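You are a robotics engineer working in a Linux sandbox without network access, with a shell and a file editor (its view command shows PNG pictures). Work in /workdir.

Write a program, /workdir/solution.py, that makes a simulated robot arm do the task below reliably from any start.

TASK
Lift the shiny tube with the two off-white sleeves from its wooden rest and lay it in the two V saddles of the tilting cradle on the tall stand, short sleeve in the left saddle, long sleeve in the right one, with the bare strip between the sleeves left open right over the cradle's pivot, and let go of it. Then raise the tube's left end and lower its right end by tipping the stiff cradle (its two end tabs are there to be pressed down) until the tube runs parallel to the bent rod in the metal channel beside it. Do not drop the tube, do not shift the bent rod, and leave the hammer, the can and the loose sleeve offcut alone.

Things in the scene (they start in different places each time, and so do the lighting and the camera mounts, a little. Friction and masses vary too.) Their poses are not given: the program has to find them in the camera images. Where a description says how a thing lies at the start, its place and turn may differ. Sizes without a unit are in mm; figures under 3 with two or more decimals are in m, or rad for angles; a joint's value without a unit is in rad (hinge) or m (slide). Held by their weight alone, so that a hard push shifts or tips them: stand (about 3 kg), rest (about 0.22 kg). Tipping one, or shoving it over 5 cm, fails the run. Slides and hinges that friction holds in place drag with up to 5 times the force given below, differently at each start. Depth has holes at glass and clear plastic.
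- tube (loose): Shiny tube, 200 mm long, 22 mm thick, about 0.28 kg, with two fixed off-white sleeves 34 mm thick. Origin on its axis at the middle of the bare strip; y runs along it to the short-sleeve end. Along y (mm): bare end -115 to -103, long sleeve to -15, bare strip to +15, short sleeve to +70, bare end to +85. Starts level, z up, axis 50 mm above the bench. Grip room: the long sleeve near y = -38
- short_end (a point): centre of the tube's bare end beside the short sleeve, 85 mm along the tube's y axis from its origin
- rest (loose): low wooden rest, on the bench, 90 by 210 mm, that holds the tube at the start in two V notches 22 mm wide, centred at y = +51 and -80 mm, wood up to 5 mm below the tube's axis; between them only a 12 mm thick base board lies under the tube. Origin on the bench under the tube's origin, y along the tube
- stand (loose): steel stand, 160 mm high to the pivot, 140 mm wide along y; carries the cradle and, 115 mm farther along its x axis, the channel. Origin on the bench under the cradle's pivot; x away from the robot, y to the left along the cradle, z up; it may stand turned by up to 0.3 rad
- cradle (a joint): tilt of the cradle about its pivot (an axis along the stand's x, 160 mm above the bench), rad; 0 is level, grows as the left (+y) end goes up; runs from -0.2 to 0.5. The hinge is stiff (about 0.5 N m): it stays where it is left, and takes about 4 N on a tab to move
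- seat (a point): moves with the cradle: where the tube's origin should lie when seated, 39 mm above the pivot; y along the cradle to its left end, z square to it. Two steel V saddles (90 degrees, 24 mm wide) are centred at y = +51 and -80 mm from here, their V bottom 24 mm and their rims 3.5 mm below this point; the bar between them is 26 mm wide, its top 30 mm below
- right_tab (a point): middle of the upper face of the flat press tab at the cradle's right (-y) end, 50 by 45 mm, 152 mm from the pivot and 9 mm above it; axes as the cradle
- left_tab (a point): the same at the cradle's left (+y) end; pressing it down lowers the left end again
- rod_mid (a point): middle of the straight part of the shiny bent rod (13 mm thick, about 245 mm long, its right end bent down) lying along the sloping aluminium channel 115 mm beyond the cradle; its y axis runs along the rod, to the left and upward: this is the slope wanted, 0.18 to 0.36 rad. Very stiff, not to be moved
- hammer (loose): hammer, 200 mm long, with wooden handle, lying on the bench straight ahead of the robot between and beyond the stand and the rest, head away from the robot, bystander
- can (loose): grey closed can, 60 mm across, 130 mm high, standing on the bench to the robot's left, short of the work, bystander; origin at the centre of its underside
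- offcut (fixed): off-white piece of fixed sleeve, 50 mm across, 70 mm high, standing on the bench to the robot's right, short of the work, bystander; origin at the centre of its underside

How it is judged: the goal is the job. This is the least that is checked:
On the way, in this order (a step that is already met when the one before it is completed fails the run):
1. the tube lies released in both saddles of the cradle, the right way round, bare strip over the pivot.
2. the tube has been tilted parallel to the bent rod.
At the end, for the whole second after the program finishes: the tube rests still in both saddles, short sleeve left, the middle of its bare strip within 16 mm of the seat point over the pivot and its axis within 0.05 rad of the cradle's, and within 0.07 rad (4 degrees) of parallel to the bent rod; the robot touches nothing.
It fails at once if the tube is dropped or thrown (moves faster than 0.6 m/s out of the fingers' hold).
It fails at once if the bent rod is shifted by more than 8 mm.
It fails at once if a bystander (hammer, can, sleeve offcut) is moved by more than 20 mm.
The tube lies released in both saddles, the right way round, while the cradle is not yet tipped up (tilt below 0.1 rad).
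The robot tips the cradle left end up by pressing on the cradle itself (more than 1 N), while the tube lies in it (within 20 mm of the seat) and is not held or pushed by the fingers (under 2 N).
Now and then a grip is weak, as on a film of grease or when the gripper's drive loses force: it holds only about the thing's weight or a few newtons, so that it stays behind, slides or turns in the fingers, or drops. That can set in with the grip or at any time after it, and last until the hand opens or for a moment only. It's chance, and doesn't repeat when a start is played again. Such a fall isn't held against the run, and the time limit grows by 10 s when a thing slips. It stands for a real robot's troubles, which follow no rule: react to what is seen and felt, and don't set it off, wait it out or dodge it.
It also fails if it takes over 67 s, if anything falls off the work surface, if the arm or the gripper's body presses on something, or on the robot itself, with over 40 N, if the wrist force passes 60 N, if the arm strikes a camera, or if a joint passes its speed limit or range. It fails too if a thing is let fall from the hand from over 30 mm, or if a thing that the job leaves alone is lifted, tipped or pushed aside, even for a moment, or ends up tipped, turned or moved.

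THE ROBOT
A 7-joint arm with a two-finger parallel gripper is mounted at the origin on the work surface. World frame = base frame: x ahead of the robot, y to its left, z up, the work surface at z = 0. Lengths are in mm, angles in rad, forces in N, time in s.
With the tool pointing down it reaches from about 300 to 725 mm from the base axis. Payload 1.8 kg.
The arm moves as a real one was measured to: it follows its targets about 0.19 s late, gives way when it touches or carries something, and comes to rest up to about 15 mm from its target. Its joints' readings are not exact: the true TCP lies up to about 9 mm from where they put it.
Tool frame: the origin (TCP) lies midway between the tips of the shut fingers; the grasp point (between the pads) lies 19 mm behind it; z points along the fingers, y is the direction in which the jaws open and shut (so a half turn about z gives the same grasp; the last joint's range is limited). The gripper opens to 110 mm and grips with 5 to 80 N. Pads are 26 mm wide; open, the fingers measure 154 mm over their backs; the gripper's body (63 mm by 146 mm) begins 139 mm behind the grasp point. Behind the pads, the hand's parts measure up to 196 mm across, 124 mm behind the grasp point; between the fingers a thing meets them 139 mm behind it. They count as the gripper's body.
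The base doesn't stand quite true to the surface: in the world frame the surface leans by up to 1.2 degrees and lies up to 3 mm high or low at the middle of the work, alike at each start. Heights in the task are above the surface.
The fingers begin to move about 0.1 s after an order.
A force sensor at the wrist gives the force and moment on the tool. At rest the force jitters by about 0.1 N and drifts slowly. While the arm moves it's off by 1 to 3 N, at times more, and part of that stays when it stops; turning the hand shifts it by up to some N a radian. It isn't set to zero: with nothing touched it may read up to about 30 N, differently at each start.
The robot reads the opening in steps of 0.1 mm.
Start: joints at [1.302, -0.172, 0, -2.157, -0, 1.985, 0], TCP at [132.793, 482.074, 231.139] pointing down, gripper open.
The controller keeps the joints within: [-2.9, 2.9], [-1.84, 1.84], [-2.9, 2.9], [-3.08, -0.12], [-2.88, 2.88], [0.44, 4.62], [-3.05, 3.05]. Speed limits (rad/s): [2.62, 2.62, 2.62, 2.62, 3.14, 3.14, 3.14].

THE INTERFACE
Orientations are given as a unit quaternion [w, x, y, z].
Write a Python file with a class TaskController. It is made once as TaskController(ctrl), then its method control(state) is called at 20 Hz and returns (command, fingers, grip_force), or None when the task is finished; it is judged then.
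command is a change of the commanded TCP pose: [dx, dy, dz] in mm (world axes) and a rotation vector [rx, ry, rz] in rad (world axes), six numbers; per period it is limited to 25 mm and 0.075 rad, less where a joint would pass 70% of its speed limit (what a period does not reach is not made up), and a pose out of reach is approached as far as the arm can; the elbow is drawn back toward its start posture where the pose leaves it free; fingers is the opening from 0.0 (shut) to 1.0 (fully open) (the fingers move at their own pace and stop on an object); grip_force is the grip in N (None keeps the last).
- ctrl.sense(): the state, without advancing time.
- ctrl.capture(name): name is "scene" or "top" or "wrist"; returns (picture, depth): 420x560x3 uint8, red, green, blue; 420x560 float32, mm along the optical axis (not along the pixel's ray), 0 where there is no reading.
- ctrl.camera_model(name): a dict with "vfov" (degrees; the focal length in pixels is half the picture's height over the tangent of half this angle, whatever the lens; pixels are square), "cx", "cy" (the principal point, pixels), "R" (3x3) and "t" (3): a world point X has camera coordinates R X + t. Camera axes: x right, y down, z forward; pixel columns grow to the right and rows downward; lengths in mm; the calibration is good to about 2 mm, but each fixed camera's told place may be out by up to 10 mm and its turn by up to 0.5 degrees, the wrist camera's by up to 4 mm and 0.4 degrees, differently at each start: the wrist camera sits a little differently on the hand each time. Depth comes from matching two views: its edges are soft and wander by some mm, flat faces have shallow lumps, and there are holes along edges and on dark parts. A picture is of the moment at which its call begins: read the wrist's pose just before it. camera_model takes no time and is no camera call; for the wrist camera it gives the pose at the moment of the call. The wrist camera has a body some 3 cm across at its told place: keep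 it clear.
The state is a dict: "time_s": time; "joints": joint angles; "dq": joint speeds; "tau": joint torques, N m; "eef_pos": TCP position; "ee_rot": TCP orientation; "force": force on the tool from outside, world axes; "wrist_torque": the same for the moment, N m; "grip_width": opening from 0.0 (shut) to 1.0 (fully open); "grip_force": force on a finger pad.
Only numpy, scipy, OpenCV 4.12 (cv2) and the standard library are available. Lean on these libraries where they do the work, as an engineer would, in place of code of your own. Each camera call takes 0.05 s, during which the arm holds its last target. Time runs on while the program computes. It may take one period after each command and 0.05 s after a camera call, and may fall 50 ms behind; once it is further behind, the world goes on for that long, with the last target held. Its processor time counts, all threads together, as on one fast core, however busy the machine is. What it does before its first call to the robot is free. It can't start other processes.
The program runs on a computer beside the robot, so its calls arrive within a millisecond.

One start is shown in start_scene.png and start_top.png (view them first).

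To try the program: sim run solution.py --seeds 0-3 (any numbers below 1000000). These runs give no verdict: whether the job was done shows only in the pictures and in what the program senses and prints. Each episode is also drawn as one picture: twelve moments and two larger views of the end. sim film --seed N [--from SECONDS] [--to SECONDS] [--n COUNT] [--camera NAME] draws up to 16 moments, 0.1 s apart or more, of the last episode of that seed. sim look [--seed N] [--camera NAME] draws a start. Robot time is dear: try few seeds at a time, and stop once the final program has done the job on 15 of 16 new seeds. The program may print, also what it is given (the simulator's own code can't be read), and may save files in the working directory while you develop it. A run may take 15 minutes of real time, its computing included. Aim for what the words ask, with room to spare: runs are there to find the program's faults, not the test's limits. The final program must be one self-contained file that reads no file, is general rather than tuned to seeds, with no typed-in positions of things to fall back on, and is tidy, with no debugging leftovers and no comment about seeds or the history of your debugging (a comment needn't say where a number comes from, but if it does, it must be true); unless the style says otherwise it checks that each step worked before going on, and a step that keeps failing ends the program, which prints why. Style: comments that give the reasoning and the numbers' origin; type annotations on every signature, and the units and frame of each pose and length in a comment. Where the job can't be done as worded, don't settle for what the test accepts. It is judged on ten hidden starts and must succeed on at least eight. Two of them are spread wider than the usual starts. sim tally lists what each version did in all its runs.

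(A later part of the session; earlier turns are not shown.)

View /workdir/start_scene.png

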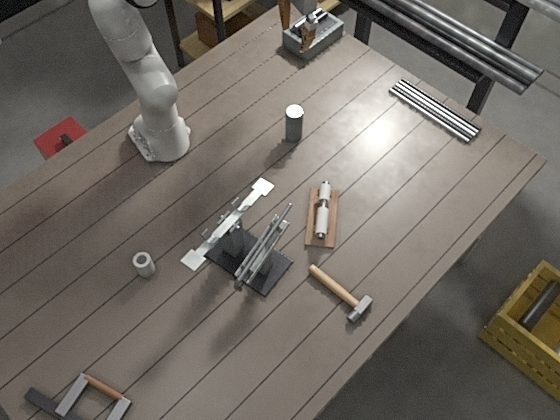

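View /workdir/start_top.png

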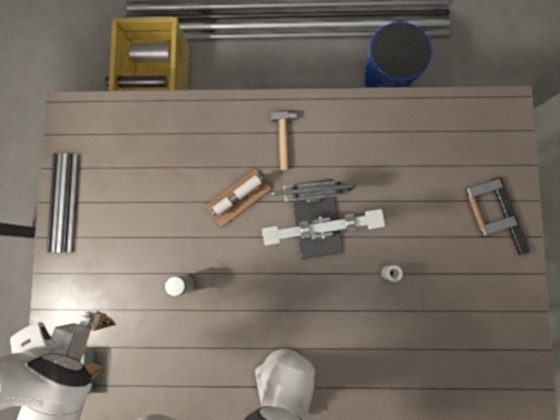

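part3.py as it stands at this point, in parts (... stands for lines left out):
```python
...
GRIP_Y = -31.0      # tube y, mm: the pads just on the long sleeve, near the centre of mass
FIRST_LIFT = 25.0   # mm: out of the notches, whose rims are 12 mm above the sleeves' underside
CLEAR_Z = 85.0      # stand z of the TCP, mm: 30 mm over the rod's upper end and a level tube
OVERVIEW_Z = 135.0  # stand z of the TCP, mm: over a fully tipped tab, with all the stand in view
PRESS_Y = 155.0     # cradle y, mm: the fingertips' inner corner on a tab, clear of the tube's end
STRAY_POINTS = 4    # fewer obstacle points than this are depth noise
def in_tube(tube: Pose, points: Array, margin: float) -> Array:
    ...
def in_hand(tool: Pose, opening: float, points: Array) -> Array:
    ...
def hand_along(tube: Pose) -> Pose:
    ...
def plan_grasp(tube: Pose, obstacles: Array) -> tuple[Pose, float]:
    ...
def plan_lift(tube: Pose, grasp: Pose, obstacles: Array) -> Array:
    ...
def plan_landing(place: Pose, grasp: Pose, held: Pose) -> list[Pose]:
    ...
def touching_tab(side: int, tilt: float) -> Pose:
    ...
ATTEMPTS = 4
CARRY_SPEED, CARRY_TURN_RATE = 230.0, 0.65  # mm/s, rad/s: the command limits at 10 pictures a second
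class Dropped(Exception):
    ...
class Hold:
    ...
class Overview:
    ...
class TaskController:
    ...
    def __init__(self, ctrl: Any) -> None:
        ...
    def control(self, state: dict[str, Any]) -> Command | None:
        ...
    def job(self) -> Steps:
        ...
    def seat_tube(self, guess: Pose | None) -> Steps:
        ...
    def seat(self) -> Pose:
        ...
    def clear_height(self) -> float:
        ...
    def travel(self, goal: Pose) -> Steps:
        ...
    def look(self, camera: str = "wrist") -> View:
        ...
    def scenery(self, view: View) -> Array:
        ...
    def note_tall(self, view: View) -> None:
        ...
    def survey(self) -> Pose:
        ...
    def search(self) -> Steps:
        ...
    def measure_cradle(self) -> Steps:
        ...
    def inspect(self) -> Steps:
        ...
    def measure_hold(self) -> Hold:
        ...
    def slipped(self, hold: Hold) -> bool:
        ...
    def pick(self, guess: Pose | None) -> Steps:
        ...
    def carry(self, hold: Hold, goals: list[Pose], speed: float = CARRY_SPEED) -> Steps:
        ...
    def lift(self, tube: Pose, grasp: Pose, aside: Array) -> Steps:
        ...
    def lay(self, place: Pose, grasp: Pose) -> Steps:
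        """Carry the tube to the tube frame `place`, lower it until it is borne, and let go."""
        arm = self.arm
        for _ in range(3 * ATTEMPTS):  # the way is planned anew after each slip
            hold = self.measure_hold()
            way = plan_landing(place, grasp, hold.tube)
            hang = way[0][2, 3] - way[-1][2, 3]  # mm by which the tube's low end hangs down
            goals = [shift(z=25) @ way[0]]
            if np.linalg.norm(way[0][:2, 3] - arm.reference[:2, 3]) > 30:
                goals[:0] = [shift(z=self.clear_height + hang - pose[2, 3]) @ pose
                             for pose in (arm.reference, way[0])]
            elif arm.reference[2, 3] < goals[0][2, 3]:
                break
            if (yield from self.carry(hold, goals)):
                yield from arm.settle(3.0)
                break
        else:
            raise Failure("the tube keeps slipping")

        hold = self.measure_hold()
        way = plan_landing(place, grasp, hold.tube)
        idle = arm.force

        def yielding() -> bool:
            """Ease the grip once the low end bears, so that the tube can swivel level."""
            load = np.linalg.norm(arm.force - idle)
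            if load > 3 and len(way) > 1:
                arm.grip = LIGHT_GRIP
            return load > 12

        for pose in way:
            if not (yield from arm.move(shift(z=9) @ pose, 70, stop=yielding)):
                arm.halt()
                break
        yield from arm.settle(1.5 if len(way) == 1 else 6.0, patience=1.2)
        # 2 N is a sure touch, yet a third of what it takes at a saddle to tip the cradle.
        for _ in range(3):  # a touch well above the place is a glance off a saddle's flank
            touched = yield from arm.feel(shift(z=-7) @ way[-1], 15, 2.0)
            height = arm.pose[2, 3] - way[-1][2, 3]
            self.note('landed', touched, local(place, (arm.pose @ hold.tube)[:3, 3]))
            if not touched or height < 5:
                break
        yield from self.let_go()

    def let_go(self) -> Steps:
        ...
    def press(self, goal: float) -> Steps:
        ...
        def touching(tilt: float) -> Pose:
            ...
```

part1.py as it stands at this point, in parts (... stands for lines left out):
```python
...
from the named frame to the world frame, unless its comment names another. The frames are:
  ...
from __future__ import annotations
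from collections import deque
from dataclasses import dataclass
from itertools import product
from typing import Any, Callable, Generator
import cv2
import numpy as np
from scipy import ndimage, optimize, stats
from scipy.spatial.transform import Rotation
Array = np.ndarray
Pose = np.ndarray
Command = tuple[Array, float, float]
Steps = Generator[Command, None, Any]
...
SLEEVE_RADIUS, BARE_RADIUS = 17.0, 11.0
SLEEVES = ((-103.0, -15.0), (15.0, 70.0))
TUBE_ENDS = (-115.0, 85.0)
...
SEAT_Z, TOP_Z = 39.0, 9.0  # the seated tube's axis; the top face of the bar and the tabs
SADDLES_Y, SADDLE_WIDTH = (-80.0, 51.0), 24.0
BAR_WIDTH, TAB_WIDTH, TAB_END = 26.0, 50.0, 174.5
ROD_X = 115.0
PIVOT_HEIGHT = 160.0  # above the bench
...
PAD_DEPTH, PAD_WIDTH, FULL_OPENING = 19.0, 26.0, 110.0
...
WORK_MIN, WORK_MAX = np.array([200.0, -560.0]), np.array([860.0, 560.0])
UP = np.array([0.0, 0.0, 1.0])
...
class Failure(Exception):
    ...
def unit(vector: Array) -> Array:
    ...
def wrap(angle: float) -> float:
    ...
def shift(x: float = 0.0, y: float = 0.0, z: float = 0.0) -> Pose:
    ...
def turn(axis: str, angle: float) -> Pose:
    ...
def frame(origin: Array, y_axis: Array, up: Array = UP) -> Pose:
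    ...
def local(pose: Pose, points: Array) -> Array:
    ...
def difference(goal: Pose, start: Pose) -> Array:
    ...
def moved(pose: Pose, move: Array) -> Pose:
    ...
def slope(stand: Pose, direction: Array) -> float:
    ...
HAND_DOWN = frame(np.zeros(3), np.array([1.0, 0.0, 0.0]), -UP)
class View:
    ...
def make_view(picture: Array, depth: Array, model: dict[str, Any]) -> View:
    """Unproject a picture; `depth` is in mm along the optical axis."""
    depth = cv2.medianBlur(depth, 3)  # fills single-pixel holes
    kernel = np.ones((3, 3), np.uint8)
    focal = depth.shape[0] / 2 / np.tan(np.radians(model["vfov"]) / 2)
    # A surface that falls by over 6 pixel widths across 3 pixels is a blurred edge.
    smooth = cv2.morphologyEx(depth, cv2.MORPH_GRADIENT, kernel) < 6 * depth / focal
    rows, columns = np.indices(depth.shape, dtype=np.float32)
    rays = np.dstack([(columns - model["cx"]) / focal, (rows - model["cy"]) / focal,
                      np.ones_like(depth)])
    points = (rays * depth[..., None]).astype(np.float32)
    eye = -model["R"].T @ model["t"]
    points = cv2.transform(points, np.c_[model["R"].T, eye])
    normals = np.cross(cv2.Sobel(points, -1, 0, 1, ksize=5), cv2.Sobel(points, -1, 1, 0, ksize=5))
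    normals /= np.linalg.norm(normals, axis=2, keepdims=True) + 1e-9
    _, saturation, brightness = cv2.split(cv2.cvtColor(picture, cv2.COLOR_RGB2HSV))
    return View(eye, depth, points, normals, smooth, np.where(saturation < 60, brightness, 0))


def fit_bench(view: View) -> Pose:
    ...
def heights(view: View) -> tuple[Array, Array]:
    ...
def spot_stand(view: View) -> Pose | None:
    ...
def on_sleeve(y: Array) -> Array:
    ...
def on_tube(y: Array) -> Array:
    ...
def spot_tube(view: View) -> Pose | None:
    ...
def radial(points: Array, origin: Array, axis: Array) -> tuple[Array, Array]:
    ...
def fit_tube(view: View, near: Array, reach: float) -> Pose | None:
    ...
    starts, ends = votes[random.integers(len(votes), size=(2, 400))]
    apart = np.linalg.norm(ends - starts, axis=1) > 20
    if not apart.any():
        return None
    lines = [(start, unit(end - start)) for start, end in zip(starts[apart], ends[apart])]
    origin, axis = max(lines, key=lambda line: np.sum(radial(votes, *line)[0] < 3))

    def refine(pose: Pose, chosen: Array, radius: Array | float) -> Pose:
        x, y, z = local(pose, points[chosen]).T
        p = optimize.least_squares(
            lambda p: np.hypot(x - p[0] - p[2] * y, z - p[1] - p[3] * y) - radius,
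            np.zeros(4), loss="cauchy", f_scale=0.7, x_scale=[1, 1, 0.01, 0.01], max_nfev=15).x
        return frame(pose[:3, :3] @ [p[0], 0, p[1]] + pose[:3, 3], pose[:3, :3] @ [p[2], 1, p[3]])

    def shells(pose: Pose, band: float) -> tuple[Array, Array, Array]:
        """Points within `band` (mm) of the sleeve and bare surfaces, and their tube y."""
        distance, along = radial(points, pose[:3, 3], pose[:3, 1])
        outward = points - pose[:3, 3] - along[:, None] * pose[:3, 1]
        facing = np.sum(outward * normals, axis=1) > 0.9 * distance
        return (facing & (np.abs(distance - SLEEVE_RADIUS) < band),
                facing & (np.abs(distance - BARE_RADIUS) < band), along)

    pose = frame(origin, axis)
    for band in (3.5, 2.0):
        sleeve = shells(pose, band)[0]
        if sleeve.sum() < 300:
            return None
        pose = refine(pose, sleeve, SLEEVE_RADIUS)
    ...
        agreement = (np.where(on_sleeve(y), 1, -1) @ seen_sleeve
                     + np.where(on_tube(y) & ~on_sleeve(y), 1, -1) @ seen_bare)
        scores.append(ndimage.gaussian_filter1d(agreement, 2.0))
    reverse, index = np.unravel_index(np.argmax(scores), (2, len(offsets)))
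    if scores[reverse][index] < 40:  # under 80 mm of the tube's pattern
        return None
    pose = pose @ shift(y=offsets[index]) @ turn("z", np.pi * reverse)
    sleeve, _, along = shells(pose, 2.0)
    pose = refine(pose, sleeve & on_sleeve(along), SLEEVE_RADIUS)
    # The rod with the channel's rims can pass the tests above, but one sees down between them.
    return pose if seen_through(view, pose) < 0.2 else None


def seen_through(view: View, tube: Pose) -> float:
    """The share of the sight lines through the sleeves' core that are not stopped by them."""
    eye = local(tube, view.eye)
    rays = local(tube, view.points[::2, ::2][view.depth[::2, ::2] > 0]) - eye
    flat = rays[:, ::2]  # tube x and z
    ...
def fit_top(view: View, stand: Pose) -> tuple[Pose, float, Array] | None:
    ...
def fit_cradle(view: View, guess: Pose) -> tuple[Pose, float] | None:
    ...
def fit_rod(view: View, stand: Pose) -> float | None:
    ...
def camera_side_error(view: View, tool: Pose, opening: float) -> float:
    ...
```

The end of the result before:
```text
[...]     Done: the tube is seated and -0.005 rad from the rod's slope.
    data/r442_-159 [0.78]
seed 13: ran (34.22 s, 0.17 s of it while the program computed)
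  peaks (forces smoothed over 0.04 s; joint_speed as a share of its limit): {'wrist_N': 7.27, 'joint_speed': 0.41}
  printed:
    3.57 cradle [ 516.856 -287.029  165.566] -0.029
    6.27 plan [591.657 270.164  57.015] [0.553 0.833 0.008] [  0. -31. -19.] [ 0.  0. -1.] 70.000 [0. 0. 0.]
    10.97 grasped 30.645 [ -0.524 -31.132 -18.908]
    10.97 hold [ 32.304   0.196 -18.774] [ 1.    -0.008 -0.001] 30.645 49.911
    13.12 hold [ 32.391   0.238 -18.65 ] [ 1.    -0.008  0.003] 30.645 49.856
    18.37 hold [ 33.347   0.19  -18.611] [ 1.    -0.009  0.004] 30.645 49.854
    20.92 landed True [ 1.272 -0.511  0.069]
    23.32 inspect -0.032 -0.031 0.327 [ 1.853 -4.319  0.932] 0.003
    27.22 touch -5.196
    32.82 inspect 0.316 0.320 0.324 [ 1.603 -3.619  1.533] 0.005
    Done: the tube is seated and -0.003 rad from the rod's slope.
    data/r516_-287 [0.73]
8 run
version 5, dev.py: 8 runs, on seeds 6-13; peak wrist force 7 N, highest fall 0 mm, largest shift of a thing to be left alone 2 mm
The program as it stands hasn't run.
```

```bash
cd /workdir; sed -n '4,22p' data/r427_-176.txt | cut -c1-140
python3 - <<'E'
s=open('/workdir/part3.py').read()
s=s.replace('''            elif arm.reference[2, 3] < goals[0][2, 3]:
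                break
''','''            elif arm.reference[2, 3] < goals[0][2, 3]:
                goals = []
''')
open('/workdir/part3.py','w').write(s)
E
cat > inj_drop.py <<'E'

_B2=TaskController
class TaskController(_B2):
    _t=None
    def inject(s,r):
        a=s.arm
        if s._t is None and a.opening==0 and 25<a.width<36 and a.pose[2,3]>225:
            s._t=a.time+0.5+(int(s.stand[0,3])%5)*0.45; print('inject at',s._t)
        if s._t is not None and s._t<a.time<s._t+0.45: return r[0],0.36,r[2]
        return r
E
cat part1.py part2.py part3.py dbg.py inj_drop.py > dev.py; rm data/r*.pk; sim run dev.py --seeds 14-17
```

```text
8.28 hold [ 32.611  -0.391 -19.774] [ 1.    -0.001 -0.002] 30.645 50.004
8.28   w 0.001 30.645 50.004 [-0.324 -0.064 -1.172] [501.573  74.113  31.903]
8.43   w 0.002 29.920 27.813 [-0.57   0.202 -0.125] [501.561  74.123  31.892]
8.53   w 0.001 31.680 10.132 [-0.679  0.268  0.09 ] [501.56   74.106  31.887]
8.62   w 0.001 31.680 9.954 [-1.384  0.037 -0.544] [501.682  74.126  31.965]
8.72   w 0.002 31.680 9.949 [-2.652 -0.209 -1.174] [501.89   74.206  32.345]
8.82   w 0.031 31.680 9.952 [-2.145  0.112 -1.704] [502.403  74.471  34.075]
8.93   w 0.987 31.680 9.951 [-2.447  0.038 -1.656] [502.48   74.752  37.702]
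8.97 hold [ 32.254  -0.467 -11.588] [ 1.    -0.004  0.001] 31.680 9.951
9.03 hold [31.796 -0.512 -9.143] [ 1.    -0.004  0.002] 31.680 9.951
12.17 landed False [-0.36   0.217 -8.218]
14.42 plan [504.273  97.997  50.067] [-0.026  0.999 -0.023] [  0. -31. -19.] [ 0.  0. -1.] 70.000 [0. 0. 0.]
17.77 grasped 28.885 [ -0.313 -31.255 -19.231]
17.77 hold [ 34.123  -0.419 -19.741] [ 1.    -0.002 -0.003] 28.885 50.005
17.77   w 0.000 28.885 50.005 [-0.373  0.026 -1.705] [502.068  73.198  32.004]
17.92   w 0.000 28.885 50.004 [-0.383  0.287 -1.789] [502.078  73.17   32.013]
18.02   w 0.001 28.885 50.004 [-0.568  0.231 -1.664] [502.074  73.2    32.016]
18.12   w 0.001 28.885 50.004 [-0.572  0.043 -1.917] [502.111  73.197  32.035]
18.22   w 0.001 28.885 50.003 [-0.954 -0.218 -3.162] [502.232  73.221  32.16 ]
seed 14: ran (20.1 s, 0.55 s of it while the program computed)
  peaks (forces smoothed over 0.04 s; joint_speed as a share of its limit): {'wrist_N': 4.88, 'joint_speed': 0.39}
  printed:
    3.83 cradle [ 474.111 -284.706  163.843] 0.018
    5.92 plan [540.706 246.543  55.17 ] [-0.16   0.987 -0.016] [  0. -31. -19.] [ 0.  0. -1.] 70.000 [0. 0. 0.]
    10.43 grasped 30.645 [ -0.332 -30.79  -18.768]
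    10.43 hold [ 33.686  -0.104 -18.438] [ 1.    -0.001 -0.   ] 30.645 50.036
    12.43 hold [ 33.458   0.027 -18.179] [ 1.    -0.001  0.006] 30.645 49.990
    inject at 14.7333
    The tube slipped in the fingers at 15.0 s.
    The tube fell from the hand at 15.1 s.
    Stopped at 18.6 s: the tube lies where the hand cannot get at it.
    data/r474_-284 [0.77]
seed 15: ran (20.31 s, 0.66 s of it while the program computed)
  peaks (forces smoothed over 0.04 s; joint_speed as a share of its limit): {'wrist_N': 4.29, 'joint_speed': 0.33}
  printed:
    2.65 cradle [526.6   135.291 164.746] 0.051
    4.80 plan [ 588.976 -337.972   56.712] [ 0.515  0.857 -0.023] [  0. -31. -19.] [ 0.  0. -1.] 70.000 [0. 0. 0.]
    9.45 grasped 30.645 [ -0.012 -31.046 -18.77 ]
    9.45 hold [ 33.292  -0.374 -18.96 ] [ 1.    -0.001 -0.002] 30.645 50.024
    inject at 12.399999999999999
    11.55 hold [ 32.768  -0.279 -18.802] [ 1.    -0.     0.002] 30.645 49.979
    The tube slipped in the fingers at 12.6 s.
    The tube fell from the hand at 12.7 s.
    Stopped at 19.0 s: the tube is nowhere to be seen.
    data/r526_135 [0.8  0.4  0.33 0.38 0.36]
seed 16: ran (25.57 s, 0.62 s of it while the program computed)
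  peaks (forces smoothed over 0.04 s; joint_speed as a share of its limit): {'wrist_N': 4.02, 'joint_speed': 0.51}
  printed:
    3.18 cradle [ 467.987 -124.858  162.829] 0.011
    6.28 plan [603.613 229.586  54.896] [-0.692  0.722 -0.029] [  0. -31. -19.] [ 0.  0. -1.] 70.000 [0. 0. 0.]
    14.18 grasped 30.645 [  0.025 -31.799 -18.756]
    14.18 hold [ 33.683  -0.132 -18.995] [ 1.     0.    -0.006] 30.645 50.031
    16.23 hold [ 33.364  -0.135 -18.799] [ 1.     0.001 -0.002] 30.645 50.002
    inject at 17.6333
    The tube slipped in the fingers at 17.9 s.
    The tube fell from the hand at 18.0 s.
    Stopped at 24.3 s: the tube is nowhere to be seen.
    data/r467_-124 [0.72 0.35 0.21 0.38 0.23]
seed 17: ran (21.47 s, 0.23 s of it while the program computed)
  peaks (forces smoothed over 0.04 s; joint_speed as a share of its limit): {'wrist_N': 7.07, 'joint_speed': 0.52}
  printed:
    2.17 cradle [521.266 210.066 165.809] 0.060
    4.42 plan [ 639.714 -199.601   58.08 ] [-0.026  0.999 -0.025] [  0. -31. -19.] [ 0.  0. -1.] 70.000 [0. 0. 0.]
    9.12 grasped 30.645 [ -0.129 -30.838 -18.837]
    9.12 hold [ 32.245   0.145 -18.824] [ 1.     0.001 -0.002] 30.645 49.992
    inject at 12.024999999999999
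    11.28 hold [ 33.43   -0.072 -16.707] [ 1.    -0.011  0.019] 28.885 49.889
    The tube slipped in the fingers at 12.3 s.
    The tube fell from the hand at 12.4 s.
    15.43 inspect 0.059 0.061 0.331 [  2.016  40.275 -46.409] 0.011
    Stopped at 20.2 s: the arm stays 36 mm from where it should be.
    data/r521_210 [0.85 0.63]
seed 14 drawn, picture: /workdir/pics/film_28_14.png
seed 15 drawn, picture: /workdir/pics/film_28_15.png
seed 16 drawn, picture: /workdir/pics/film_28_16.png
seed 17 drawn, picture: /workdir/pics/film_28_17.png
4 run
```

View /workdir/pics/film_28_14.png

View /workdir/pics/film_28_15.png

View /workdir/pics/film_28_16.png

View /workdir/pics/film_28_17.png

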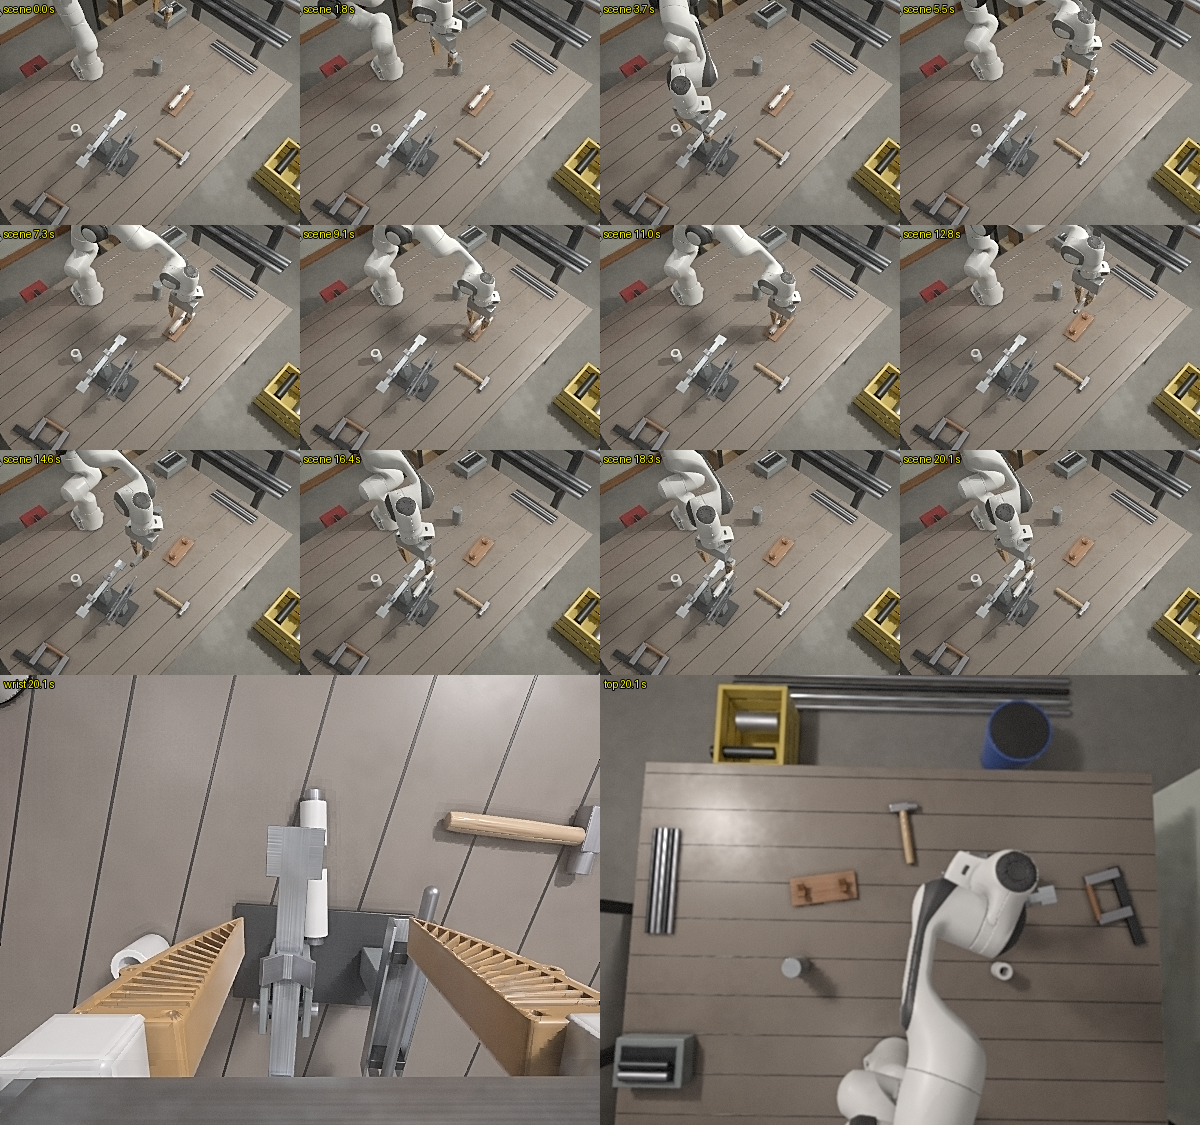

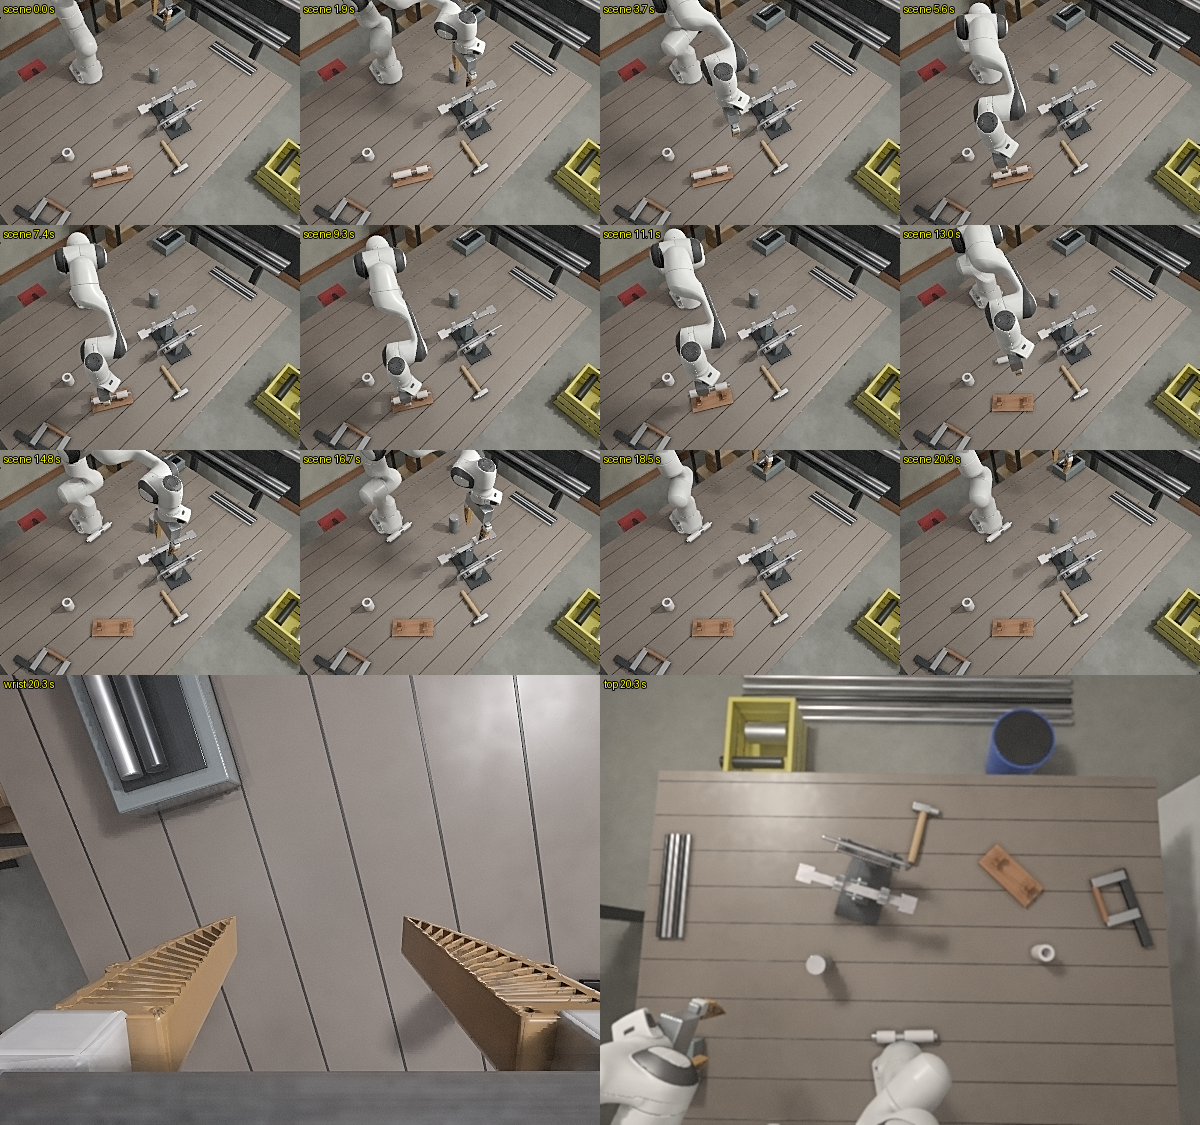

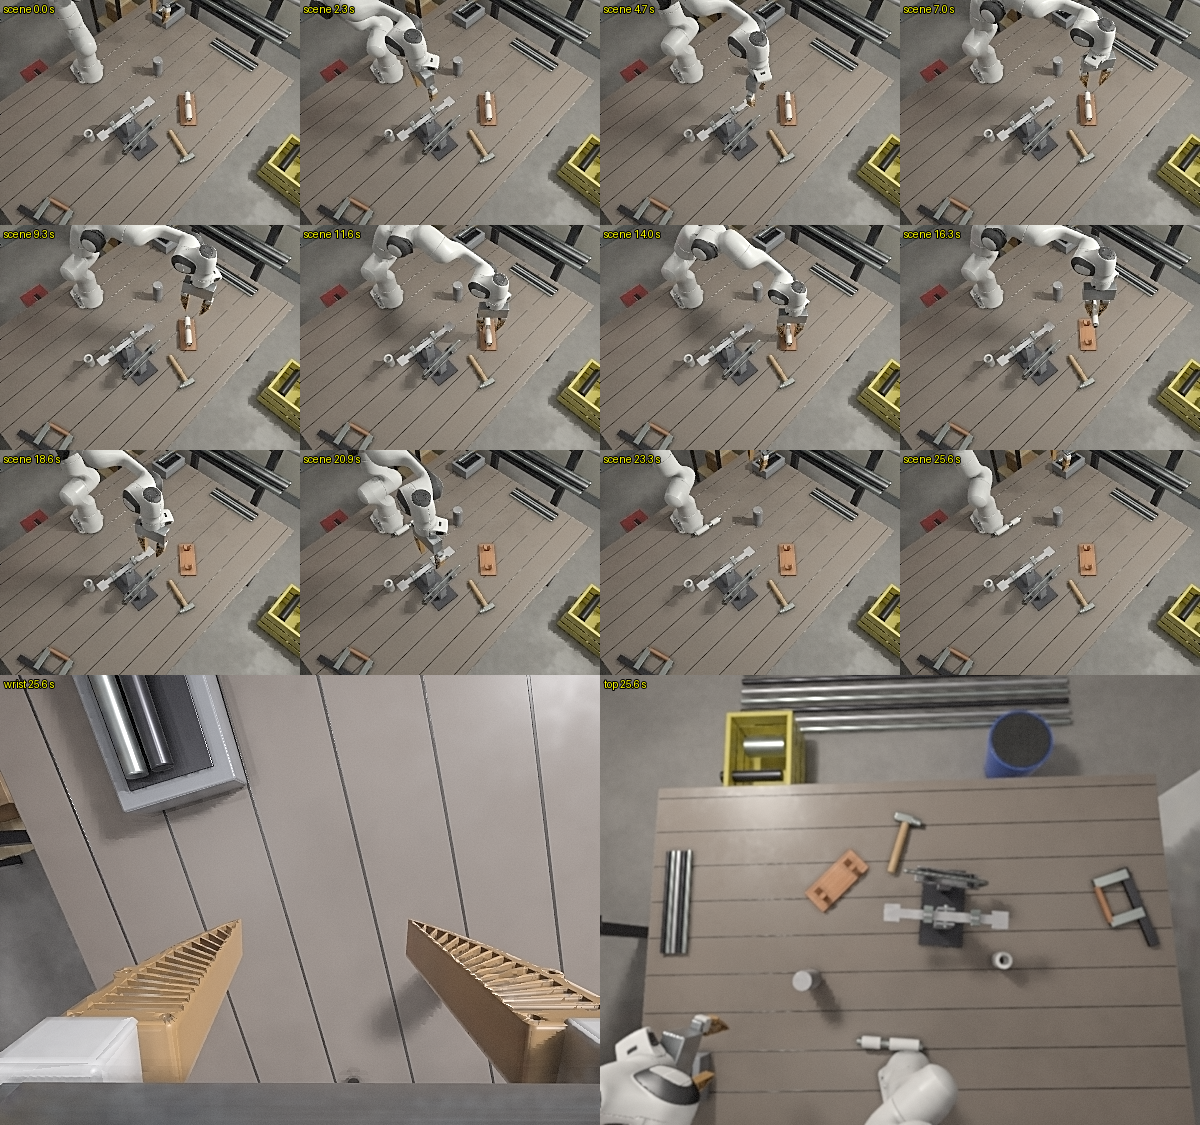

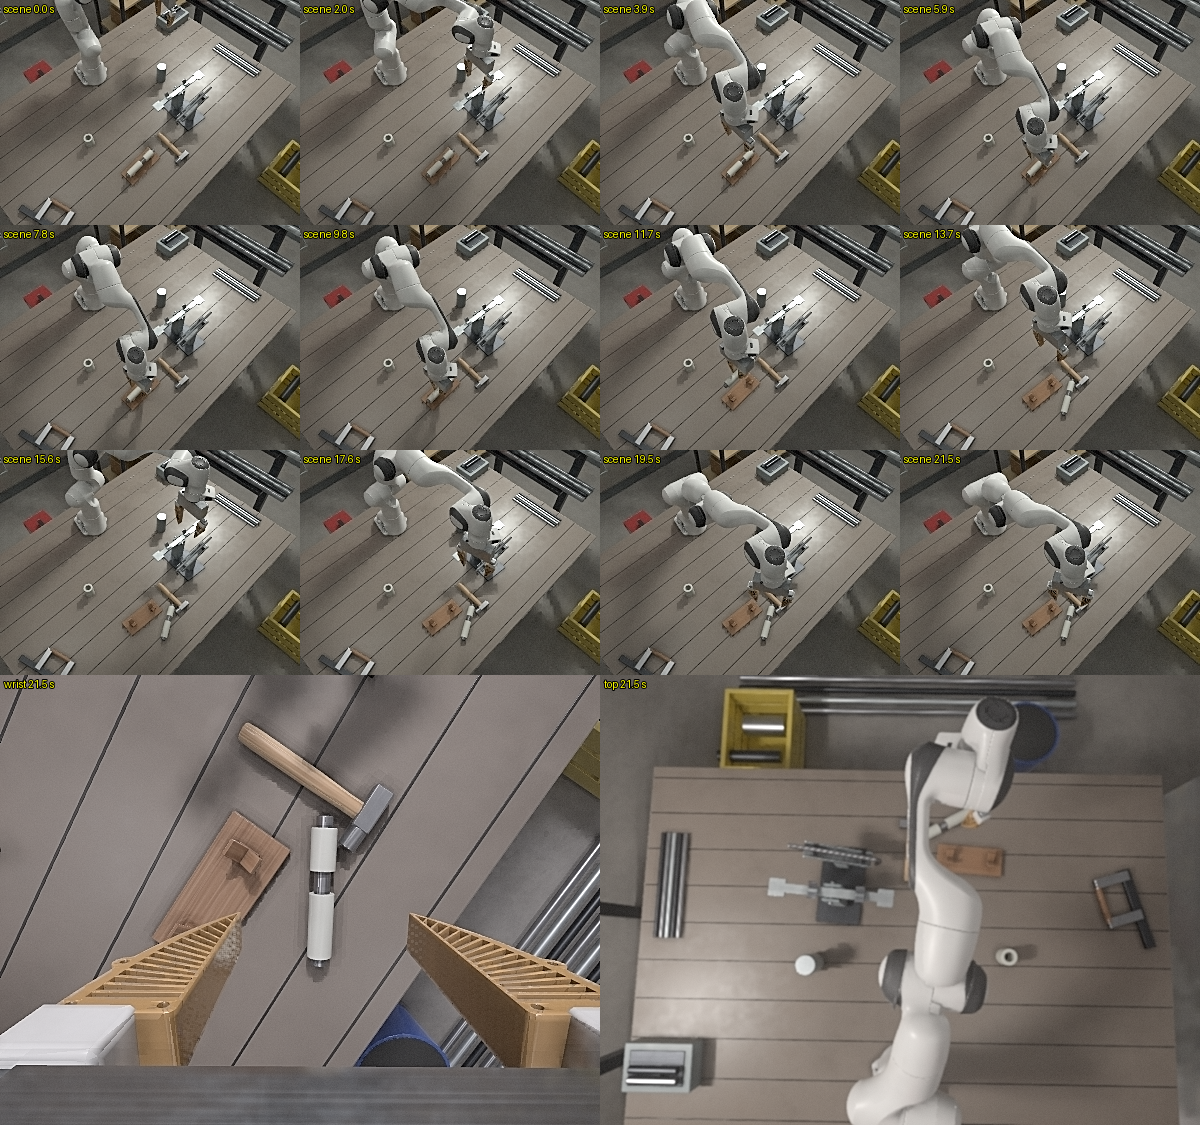

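```bash
cd /workdir; mkdir -p keep; cp data/r*.pk keep/; python3 - <<'E'
s=open('/workdir/part1.py').read()
s=s.replace('''    # The rod with the channel's rims can pass the tests above, but one sees down between them.
    return pose if seen_through(view, pose) < 0.2 else None
''','''    # Two look-alikes get this far. The cradle's bar has a flat top, so its normals do not fan out;
    # the rod and the channel's rims lie on a circle, but one sees down between them.
    distance, along, facing = surface(pose)
    rounded = np.median(facing[on_sleeve(along) & (np.abs(distance - SLEEVE_RADIUS) < 4)])
    SC.append(np.arccos(rounded))
    return pose if rounded > np.cos(0.2) and seen_through(view, pose) < 0.2 else None
''')
s=s.replace('''    def shells(pose: Pose, band: float) -> tuple[Array, Array, Array]:
        """Points within `band` (mm) of the sleeve and bare surfaces, and their tube y."""
        distance, along = radial(points, pose[:3, 3], pose[:3, 1])
        outward = points - pose[:3, 3] - along[:, None] * pose[:3, 1]
        facing = np.sum(outward * normals, axis=1) > 0.9 * distance
        return (facing & (np.abs(distance - SLEEVE_RADIUS) < band),
                facing & (np.abs(distance - BARE_RADIUS) < band), along)
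''','''    def surface(pose: Pose) -> tuple[Array, Array, Array]:
        """Each point's distance from the axis, its tube y, and the cosine of its normal's miss."""
        distance, along = radial(points, pose[:3, 3], pose[:3, 1])
        outward = points - pose[:3, 3] - along[:, None] * pose[:3, 1]
        return distance, along, np.sum(outward * normals, axis=1) / distance

    def shells(pose: Pose, band: float) -> tuple[Array, Array, Array]:
        """Points within `band` (mm) of the sleeve and bare surfaces, and their tube y."""
        distance, along, facing = surface(pose)
        sleeve, bare = ((facing > 0.9) & (np.abs(distance - radius) < band)
                        for radius in (SLEEVE_RADIUS, BARE_RADIUS))
        return sleeve, bare, along
''')
s=s.replace('''    sleeve, _, along = shells(pose, 2.0)
    pose = refine(pose, sleeve & on_sleeve(along), SLEEVE_RADIUS)''','''    sleeve, _, along = shells(pose, 2.0)
    pose = refine(pose, sleeve & on_sleeve(along))''').replace("refine(pose, sleeve, SLEEVE_RADIUS)","refine(pose, sleeve)").replace("chosen: Array, radius: Array | float)","chosen: Array)").replace("p[3] * y) - radius,","p[3] * y) - SLEEVE_RADIUS,")
open('/workdir/part1.py','w').write(s)
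E
cat > t3.py <<'E'
from part1 import *
import pickle,glob
np.set_printoptions(precision=2,suppress=True,linewidth=200)
V=lambda s: make_view(s[1],s[2],s[0])
def pp(p): return None if p is None else (p[:3,3].round(0),p[:3,1])
ims=[]
for f in sorted(glob.glob('keep/r*.pk')):
    log,sh,S=pickle.load(open(f,'rb')); print(f)
    for s in sh:
        v=V(s); SC.clear()
        if s[4]!='wrist': print(' ',s[4],round(s[3]['time_s'],1),pp(spot_tube(v)),np.round(SC,2)); ims.append(s[1][100:300,140:420,::-1]) if s[3]['time_s']<1 else 0
        else:
            c=s[3]['eef_pos']*[1,1,.5]
            print('  wrist',round(s[3]['time_s'],1),pp(fit_tube(v,c,300)),pp(fit_tube(v,(S@shift(0,-15,39))[:3,3],115)),np.round(SC,2))
cv2.imwrite('a.png',cv2.resize(np.vstack([np.hstack(ims[:2]),np.hstack(ims[2:])]),None,fx=3,fy=3))
E
python3 t3.py
```

View /workdir/a.png

```text
keep/r467_-124.pk
  wrist 0.0 None None [0.24]
  top 0.1 (array([630., 202.,  49.]), array([ 0.71, -0.71,  0.  ])) [0.72]
  wrist 3.2 None None [0.94]
  wrist 6.3 (array([604., 231.,  55.]), array([-0.69,  0.72, -0.03])) None [0.15]
  wrist 11.6 (array([605., 231.,  55.]), array([-0.7 ,  0.72, -0.03])) None [0.16]
  wrist 14.2 (array([604., 232.,  55.]), array([-0.7 ,  0.71, -0.03])) None [0.18]
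  wrist 16.2 (array([608., 233., 252.]), array([-0.7 ,  0.72, -0.04])) None [0.18]
  wrist 17.9 (array([543.,  58., 234.]), array([-0.36,  0.93, -0.07])) None [0.16]
  wrist 18.0 (array([538.,  46., 185.]), array([-0.27,  0.94, -0.21])) None [0.15]
  wrist 20.6 None None []
  scene 20.7 None [0.35]
  top 20.9 None [0.21]
  scene 23.9 None [0.38]
  top 24.0 None [0.23]
keep/r474_-284.pk
  wrist 0.0 None None [0.28]
  top 0.1 (array([534., 270.,  45.]), array([-0.13,  0.99,  0.  ])) [0.77]
  wrist 3.8 None None [0.99]
  wrist 5.9 (array([541., 246.,  55.]), array([-0.16,  0.99, -0.02])) None [0.14]
  wrist 7.9 (array([538., 251.,  54.]), array([-0.16,  0.99, -0.01])) None [0.16]
  wrist 10.4 (array([537., 253.,  53.]), array([-0.16,  0.99, -0.01])) None [0.18]
  wrist 12.4 (array([542., 256., 251.]), array([-0.16,  0.99, -0.01])) None [0.18]
  wrist 15.0 (array([ 495., -113.,  234.]), array([-0.17,  0.98, -0.04])) None [0.17]
  wrist 15.1 (array([ 493., -125.,  181.]), array([-0.17,  0.98, -0.06])) None [0.15]
  wrist 17.3 (array([ 470., -150.,   24.]), array([-0.28,  0.96, -0.11])) None [0.17 0.27]
  wrist 18.6 None None []
keep/r521_210.pk
  wrist 0.0 None None []
  top 0.1 (array([ 630., -178.,   42.]), array([0., 1., 0.])) [0.85]
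  wrist 2.2 None None []
  wrist 4.4 (array([ 638., -200.,   58.]), array([-0.03,  1.  , -0.02])) None [0.14]
  wrist 6.4 (array([ 639., -194.,   57.]), array([-0.04,  1.  , -0.02])) None [0.15]
  wrist 9.1 (array([ 639., -193.,   57.]), array([-0.04,  1.  , -0.02])) None [0.18]
  wrist 11.3 (array([ 645., -193.,  267.]), array([-0.05,  1.  , -0.04])) None [0.18]
  wrist 12.4 (array([ 634., -139.,  132.]), array([-0.  ,  1.  , -0.09])) None [0.15]
  wrist 12.4 (array([ 642., -135.,   58.]), array([-0.02,  0.99, -0.13])) None [0.14]
  wrist 15.4 None None [0.26]
  wrist 16.6 None None [0.27]
  scene 16.6 (array([ 766., -110.,   26.]), array([-0.5 ,  0.87,  0.  ])) [0.63]
keep/r526_135.pk
  wrist 0.0 None None [0.26]
  top 0.1 (array([ 598., -318.,   50.]), array([0.5 , 0.87, 0.  ])) [0.8]
  wrist 2.6 None None []
  wrist 4.8 (array([ 586., -336.,   57.]), array([ 0.51,  0.86, -0.02])) None [0.15]
  wrist 6.8 (array([ 589., -329.,   56.]), array([ 0.51,  0.86, -0.02])) None [0.15]
  wrist 9.4 (array([ 590., -328.,   56.]), array([ 0.51,  0.86, -0.02])) None [0.17]
  wrist 11.6 (array([ 595., -330.,  266.]), array([ 0.5 ,  0.86, -0.02])) None [0.17]
  wrist 12.7 (array([ 590., -274.,  239.]), array([ 0.48,  0.88, -0.04])) None [0.16]
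  wrist 12.7 (array([ 590., -268.,  187.]), array([ 0.48,  0.88, -0.06])) None [0.15]
  wrist 15.9 None None [0.29]
  scene 16.0 None [0.4]
  top 16.2 None [0.33]
  scene 18.6 None [0.38]
  top 18.7 None [0.36]
```

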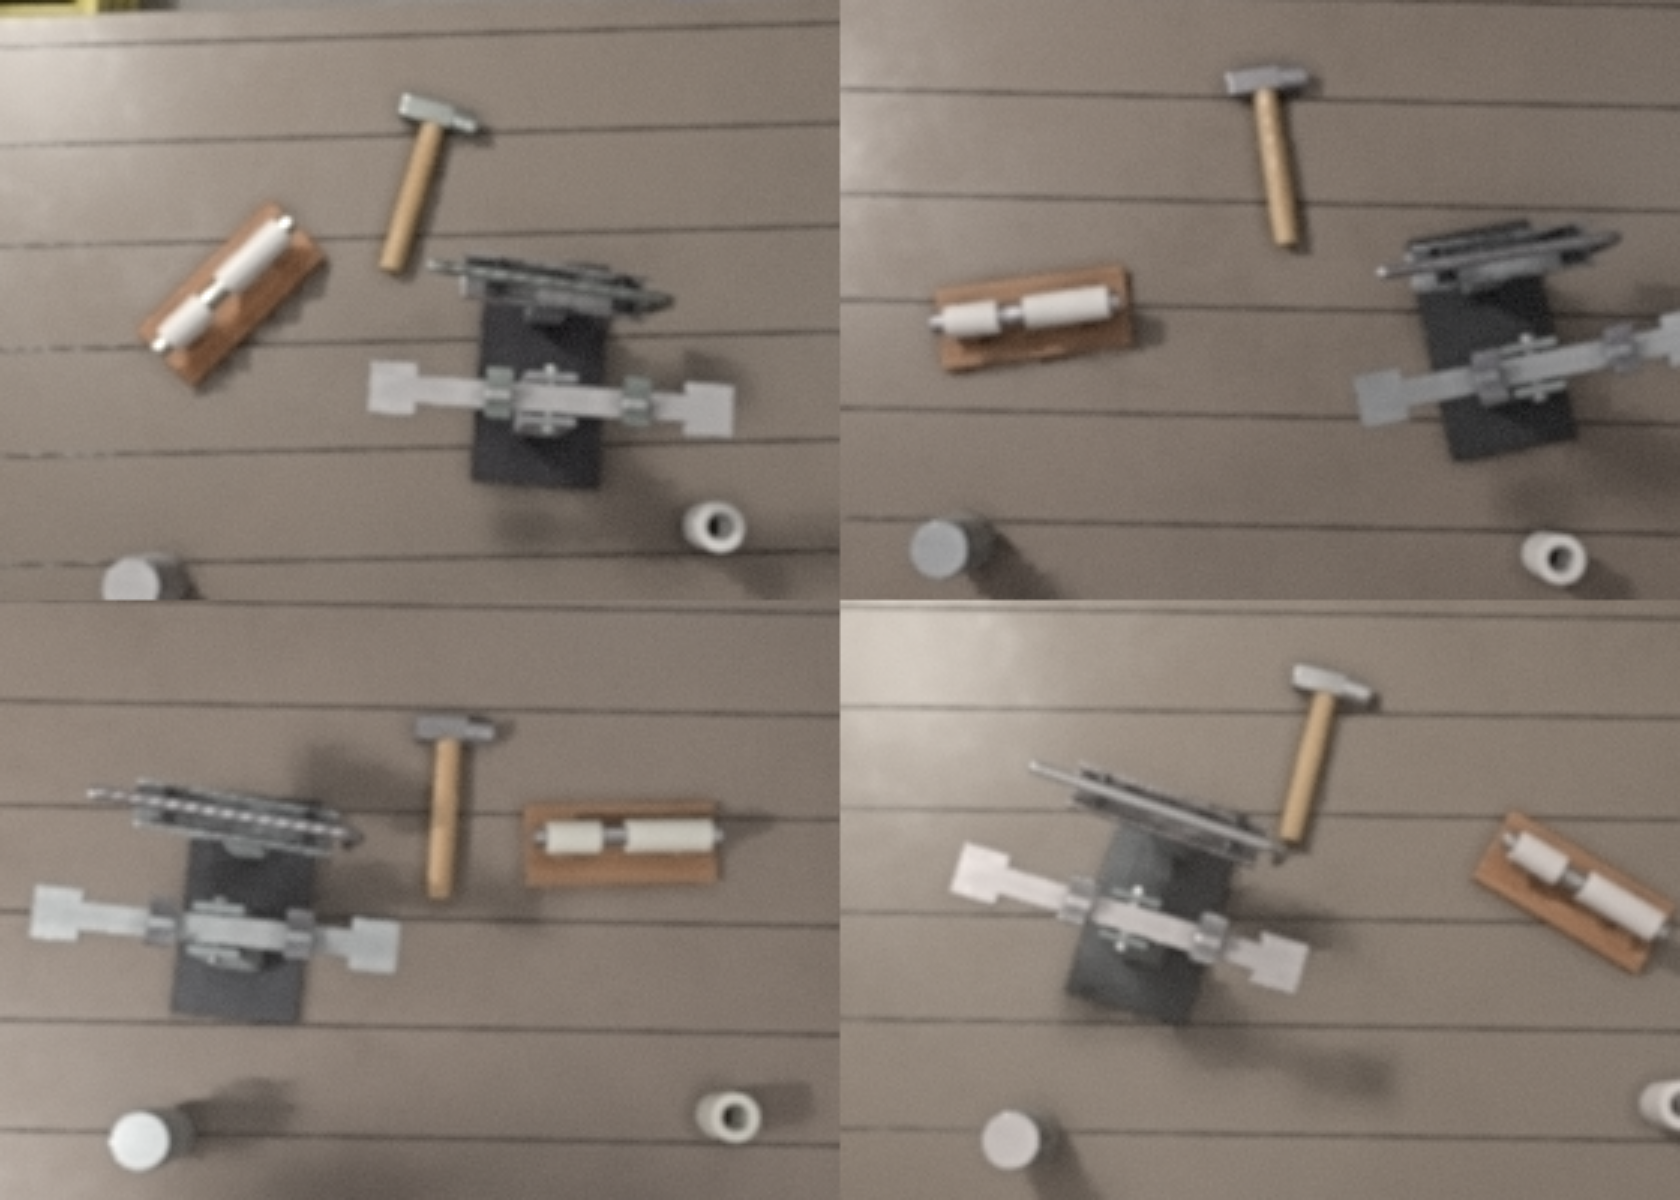

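```bash
cd /workdir; python3 - <<'E'
s=open('/workdir/part1.py').read()
s=s.replace("cv2.Sobel(points, -1, 0, 1, ksize=5), cv2.Sobel(points, -1, 1, 0, ksize=5))","cv2.Sobel(points, -1, 0, 1, ksize=9), cv2.Sobel(points, -1, 1, 0, ksize=9))")
open('/workdir/part1.py','w').write(s)
E
python3 t3.py | grep wrist | sed 's/.*\[\([^[]*\)\]$/\1/' | tr '\n' ';'; python3 - <<'E'
import pickle,glob,numpy as np
for f in glob.glob('/workdir/keep/r*.pk'):
    log,_,_=pickle.load(open(f,'rb'))
    for st,ref,_,_ in log[::70]:
        b=np.arctan2(ref[1,3],ref[0,3]); y=np.arctan2(ref[1,0],ref[0,0]); print(round(b-y,2),st['joints'].round(2))
E
```

```text
0.22;0.95;0.12;0.12;0.13;0.14;0.12;0.11;;0.26;1.3;0.12;0.12;0.14;0.13;0.13;0.11;;;;;0.13;0.11;0.13;0.14;0.13;0.12;;;0.24;;0.13;0.12;0.13;0.13;0.12;0.12;;0.0 [ 1.3  -0.17 -0.   -2.16  0.    1.99  0.  ]
-2.36 [ 0.39  0.07 -0.97 -1.89  0.04  1.93 -2.38]
-1.35 [ 0.43  0.25 -0.05 -2.01  0.    2.24 -1.34]
-1.35 [ 0.42  0.28 -0.03 -2.05 -0.    2.33 -1.34]
-2.27 [-0.21  0.03 -0.28 -1.76 -0.02  1.82 -2.25]
0.0 [ 1.3  -0.17 -0.   -2.16  0.    1.99  0.  ]
-1.33 [ 0.33 -0.29 -0.55 -2.19 -0.16  1.93 -1.49]
0.44 [ 0.35  0.29  0.   -1.53  0.01  1.83  0.71]
-2.01 [ 0.23  0.43  0.11 -1.73 -0.06  2.15 -1.95]
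-2.02 [ 0.31  0.5   0.03 -1.79 -0.06  2.3  -1.97]
-1.72 [-0.05 -0.14 -0.18 -1.95 -0.03  1.84 -1.7 ]
0.0 [ 0.7  -0.22  0.56 -2.11  0.13  1.93 -0.09]
-0.0 [ 1.3  -0.17 -0.   -2.16  0.    1.99  0.  ]
-1.89 [ 0.17  0.23 -0.49 -1.62  0.11  1.83 -1.89]
-1.95 [-0.23  0.54 -0.12 -1.7   0.06  2.24 -1.98]
-1.79 [-0.21  0.24  0.   -1.56  0.    1.79 -1.79]
-1.08 [ 0.25  0.05  0.15 -1.84 -0.03  1.88 -1.07]
-2.27 [-0.17  0.93 -0.01 -0.47  0.01  1.41 -2.27]
0.0 [ 1.3  -0.17 -0.   -2.16  0.    1.99  0.  ]
-1.54 [ 0.21  0.07 -0.57 -1.83  0.04  1.9  -1.49]
-1.6 [-0.42  0.51 -0.16 -1.67  0.07  2.17 -1.63]
-1.53 [-0.49  0.36 -0.03 -1.42  0.    1.76 -1.57]
-0.92 [ 0.06  0.01  0.21 -1.78 -0.04  1.8  -1.02]
```

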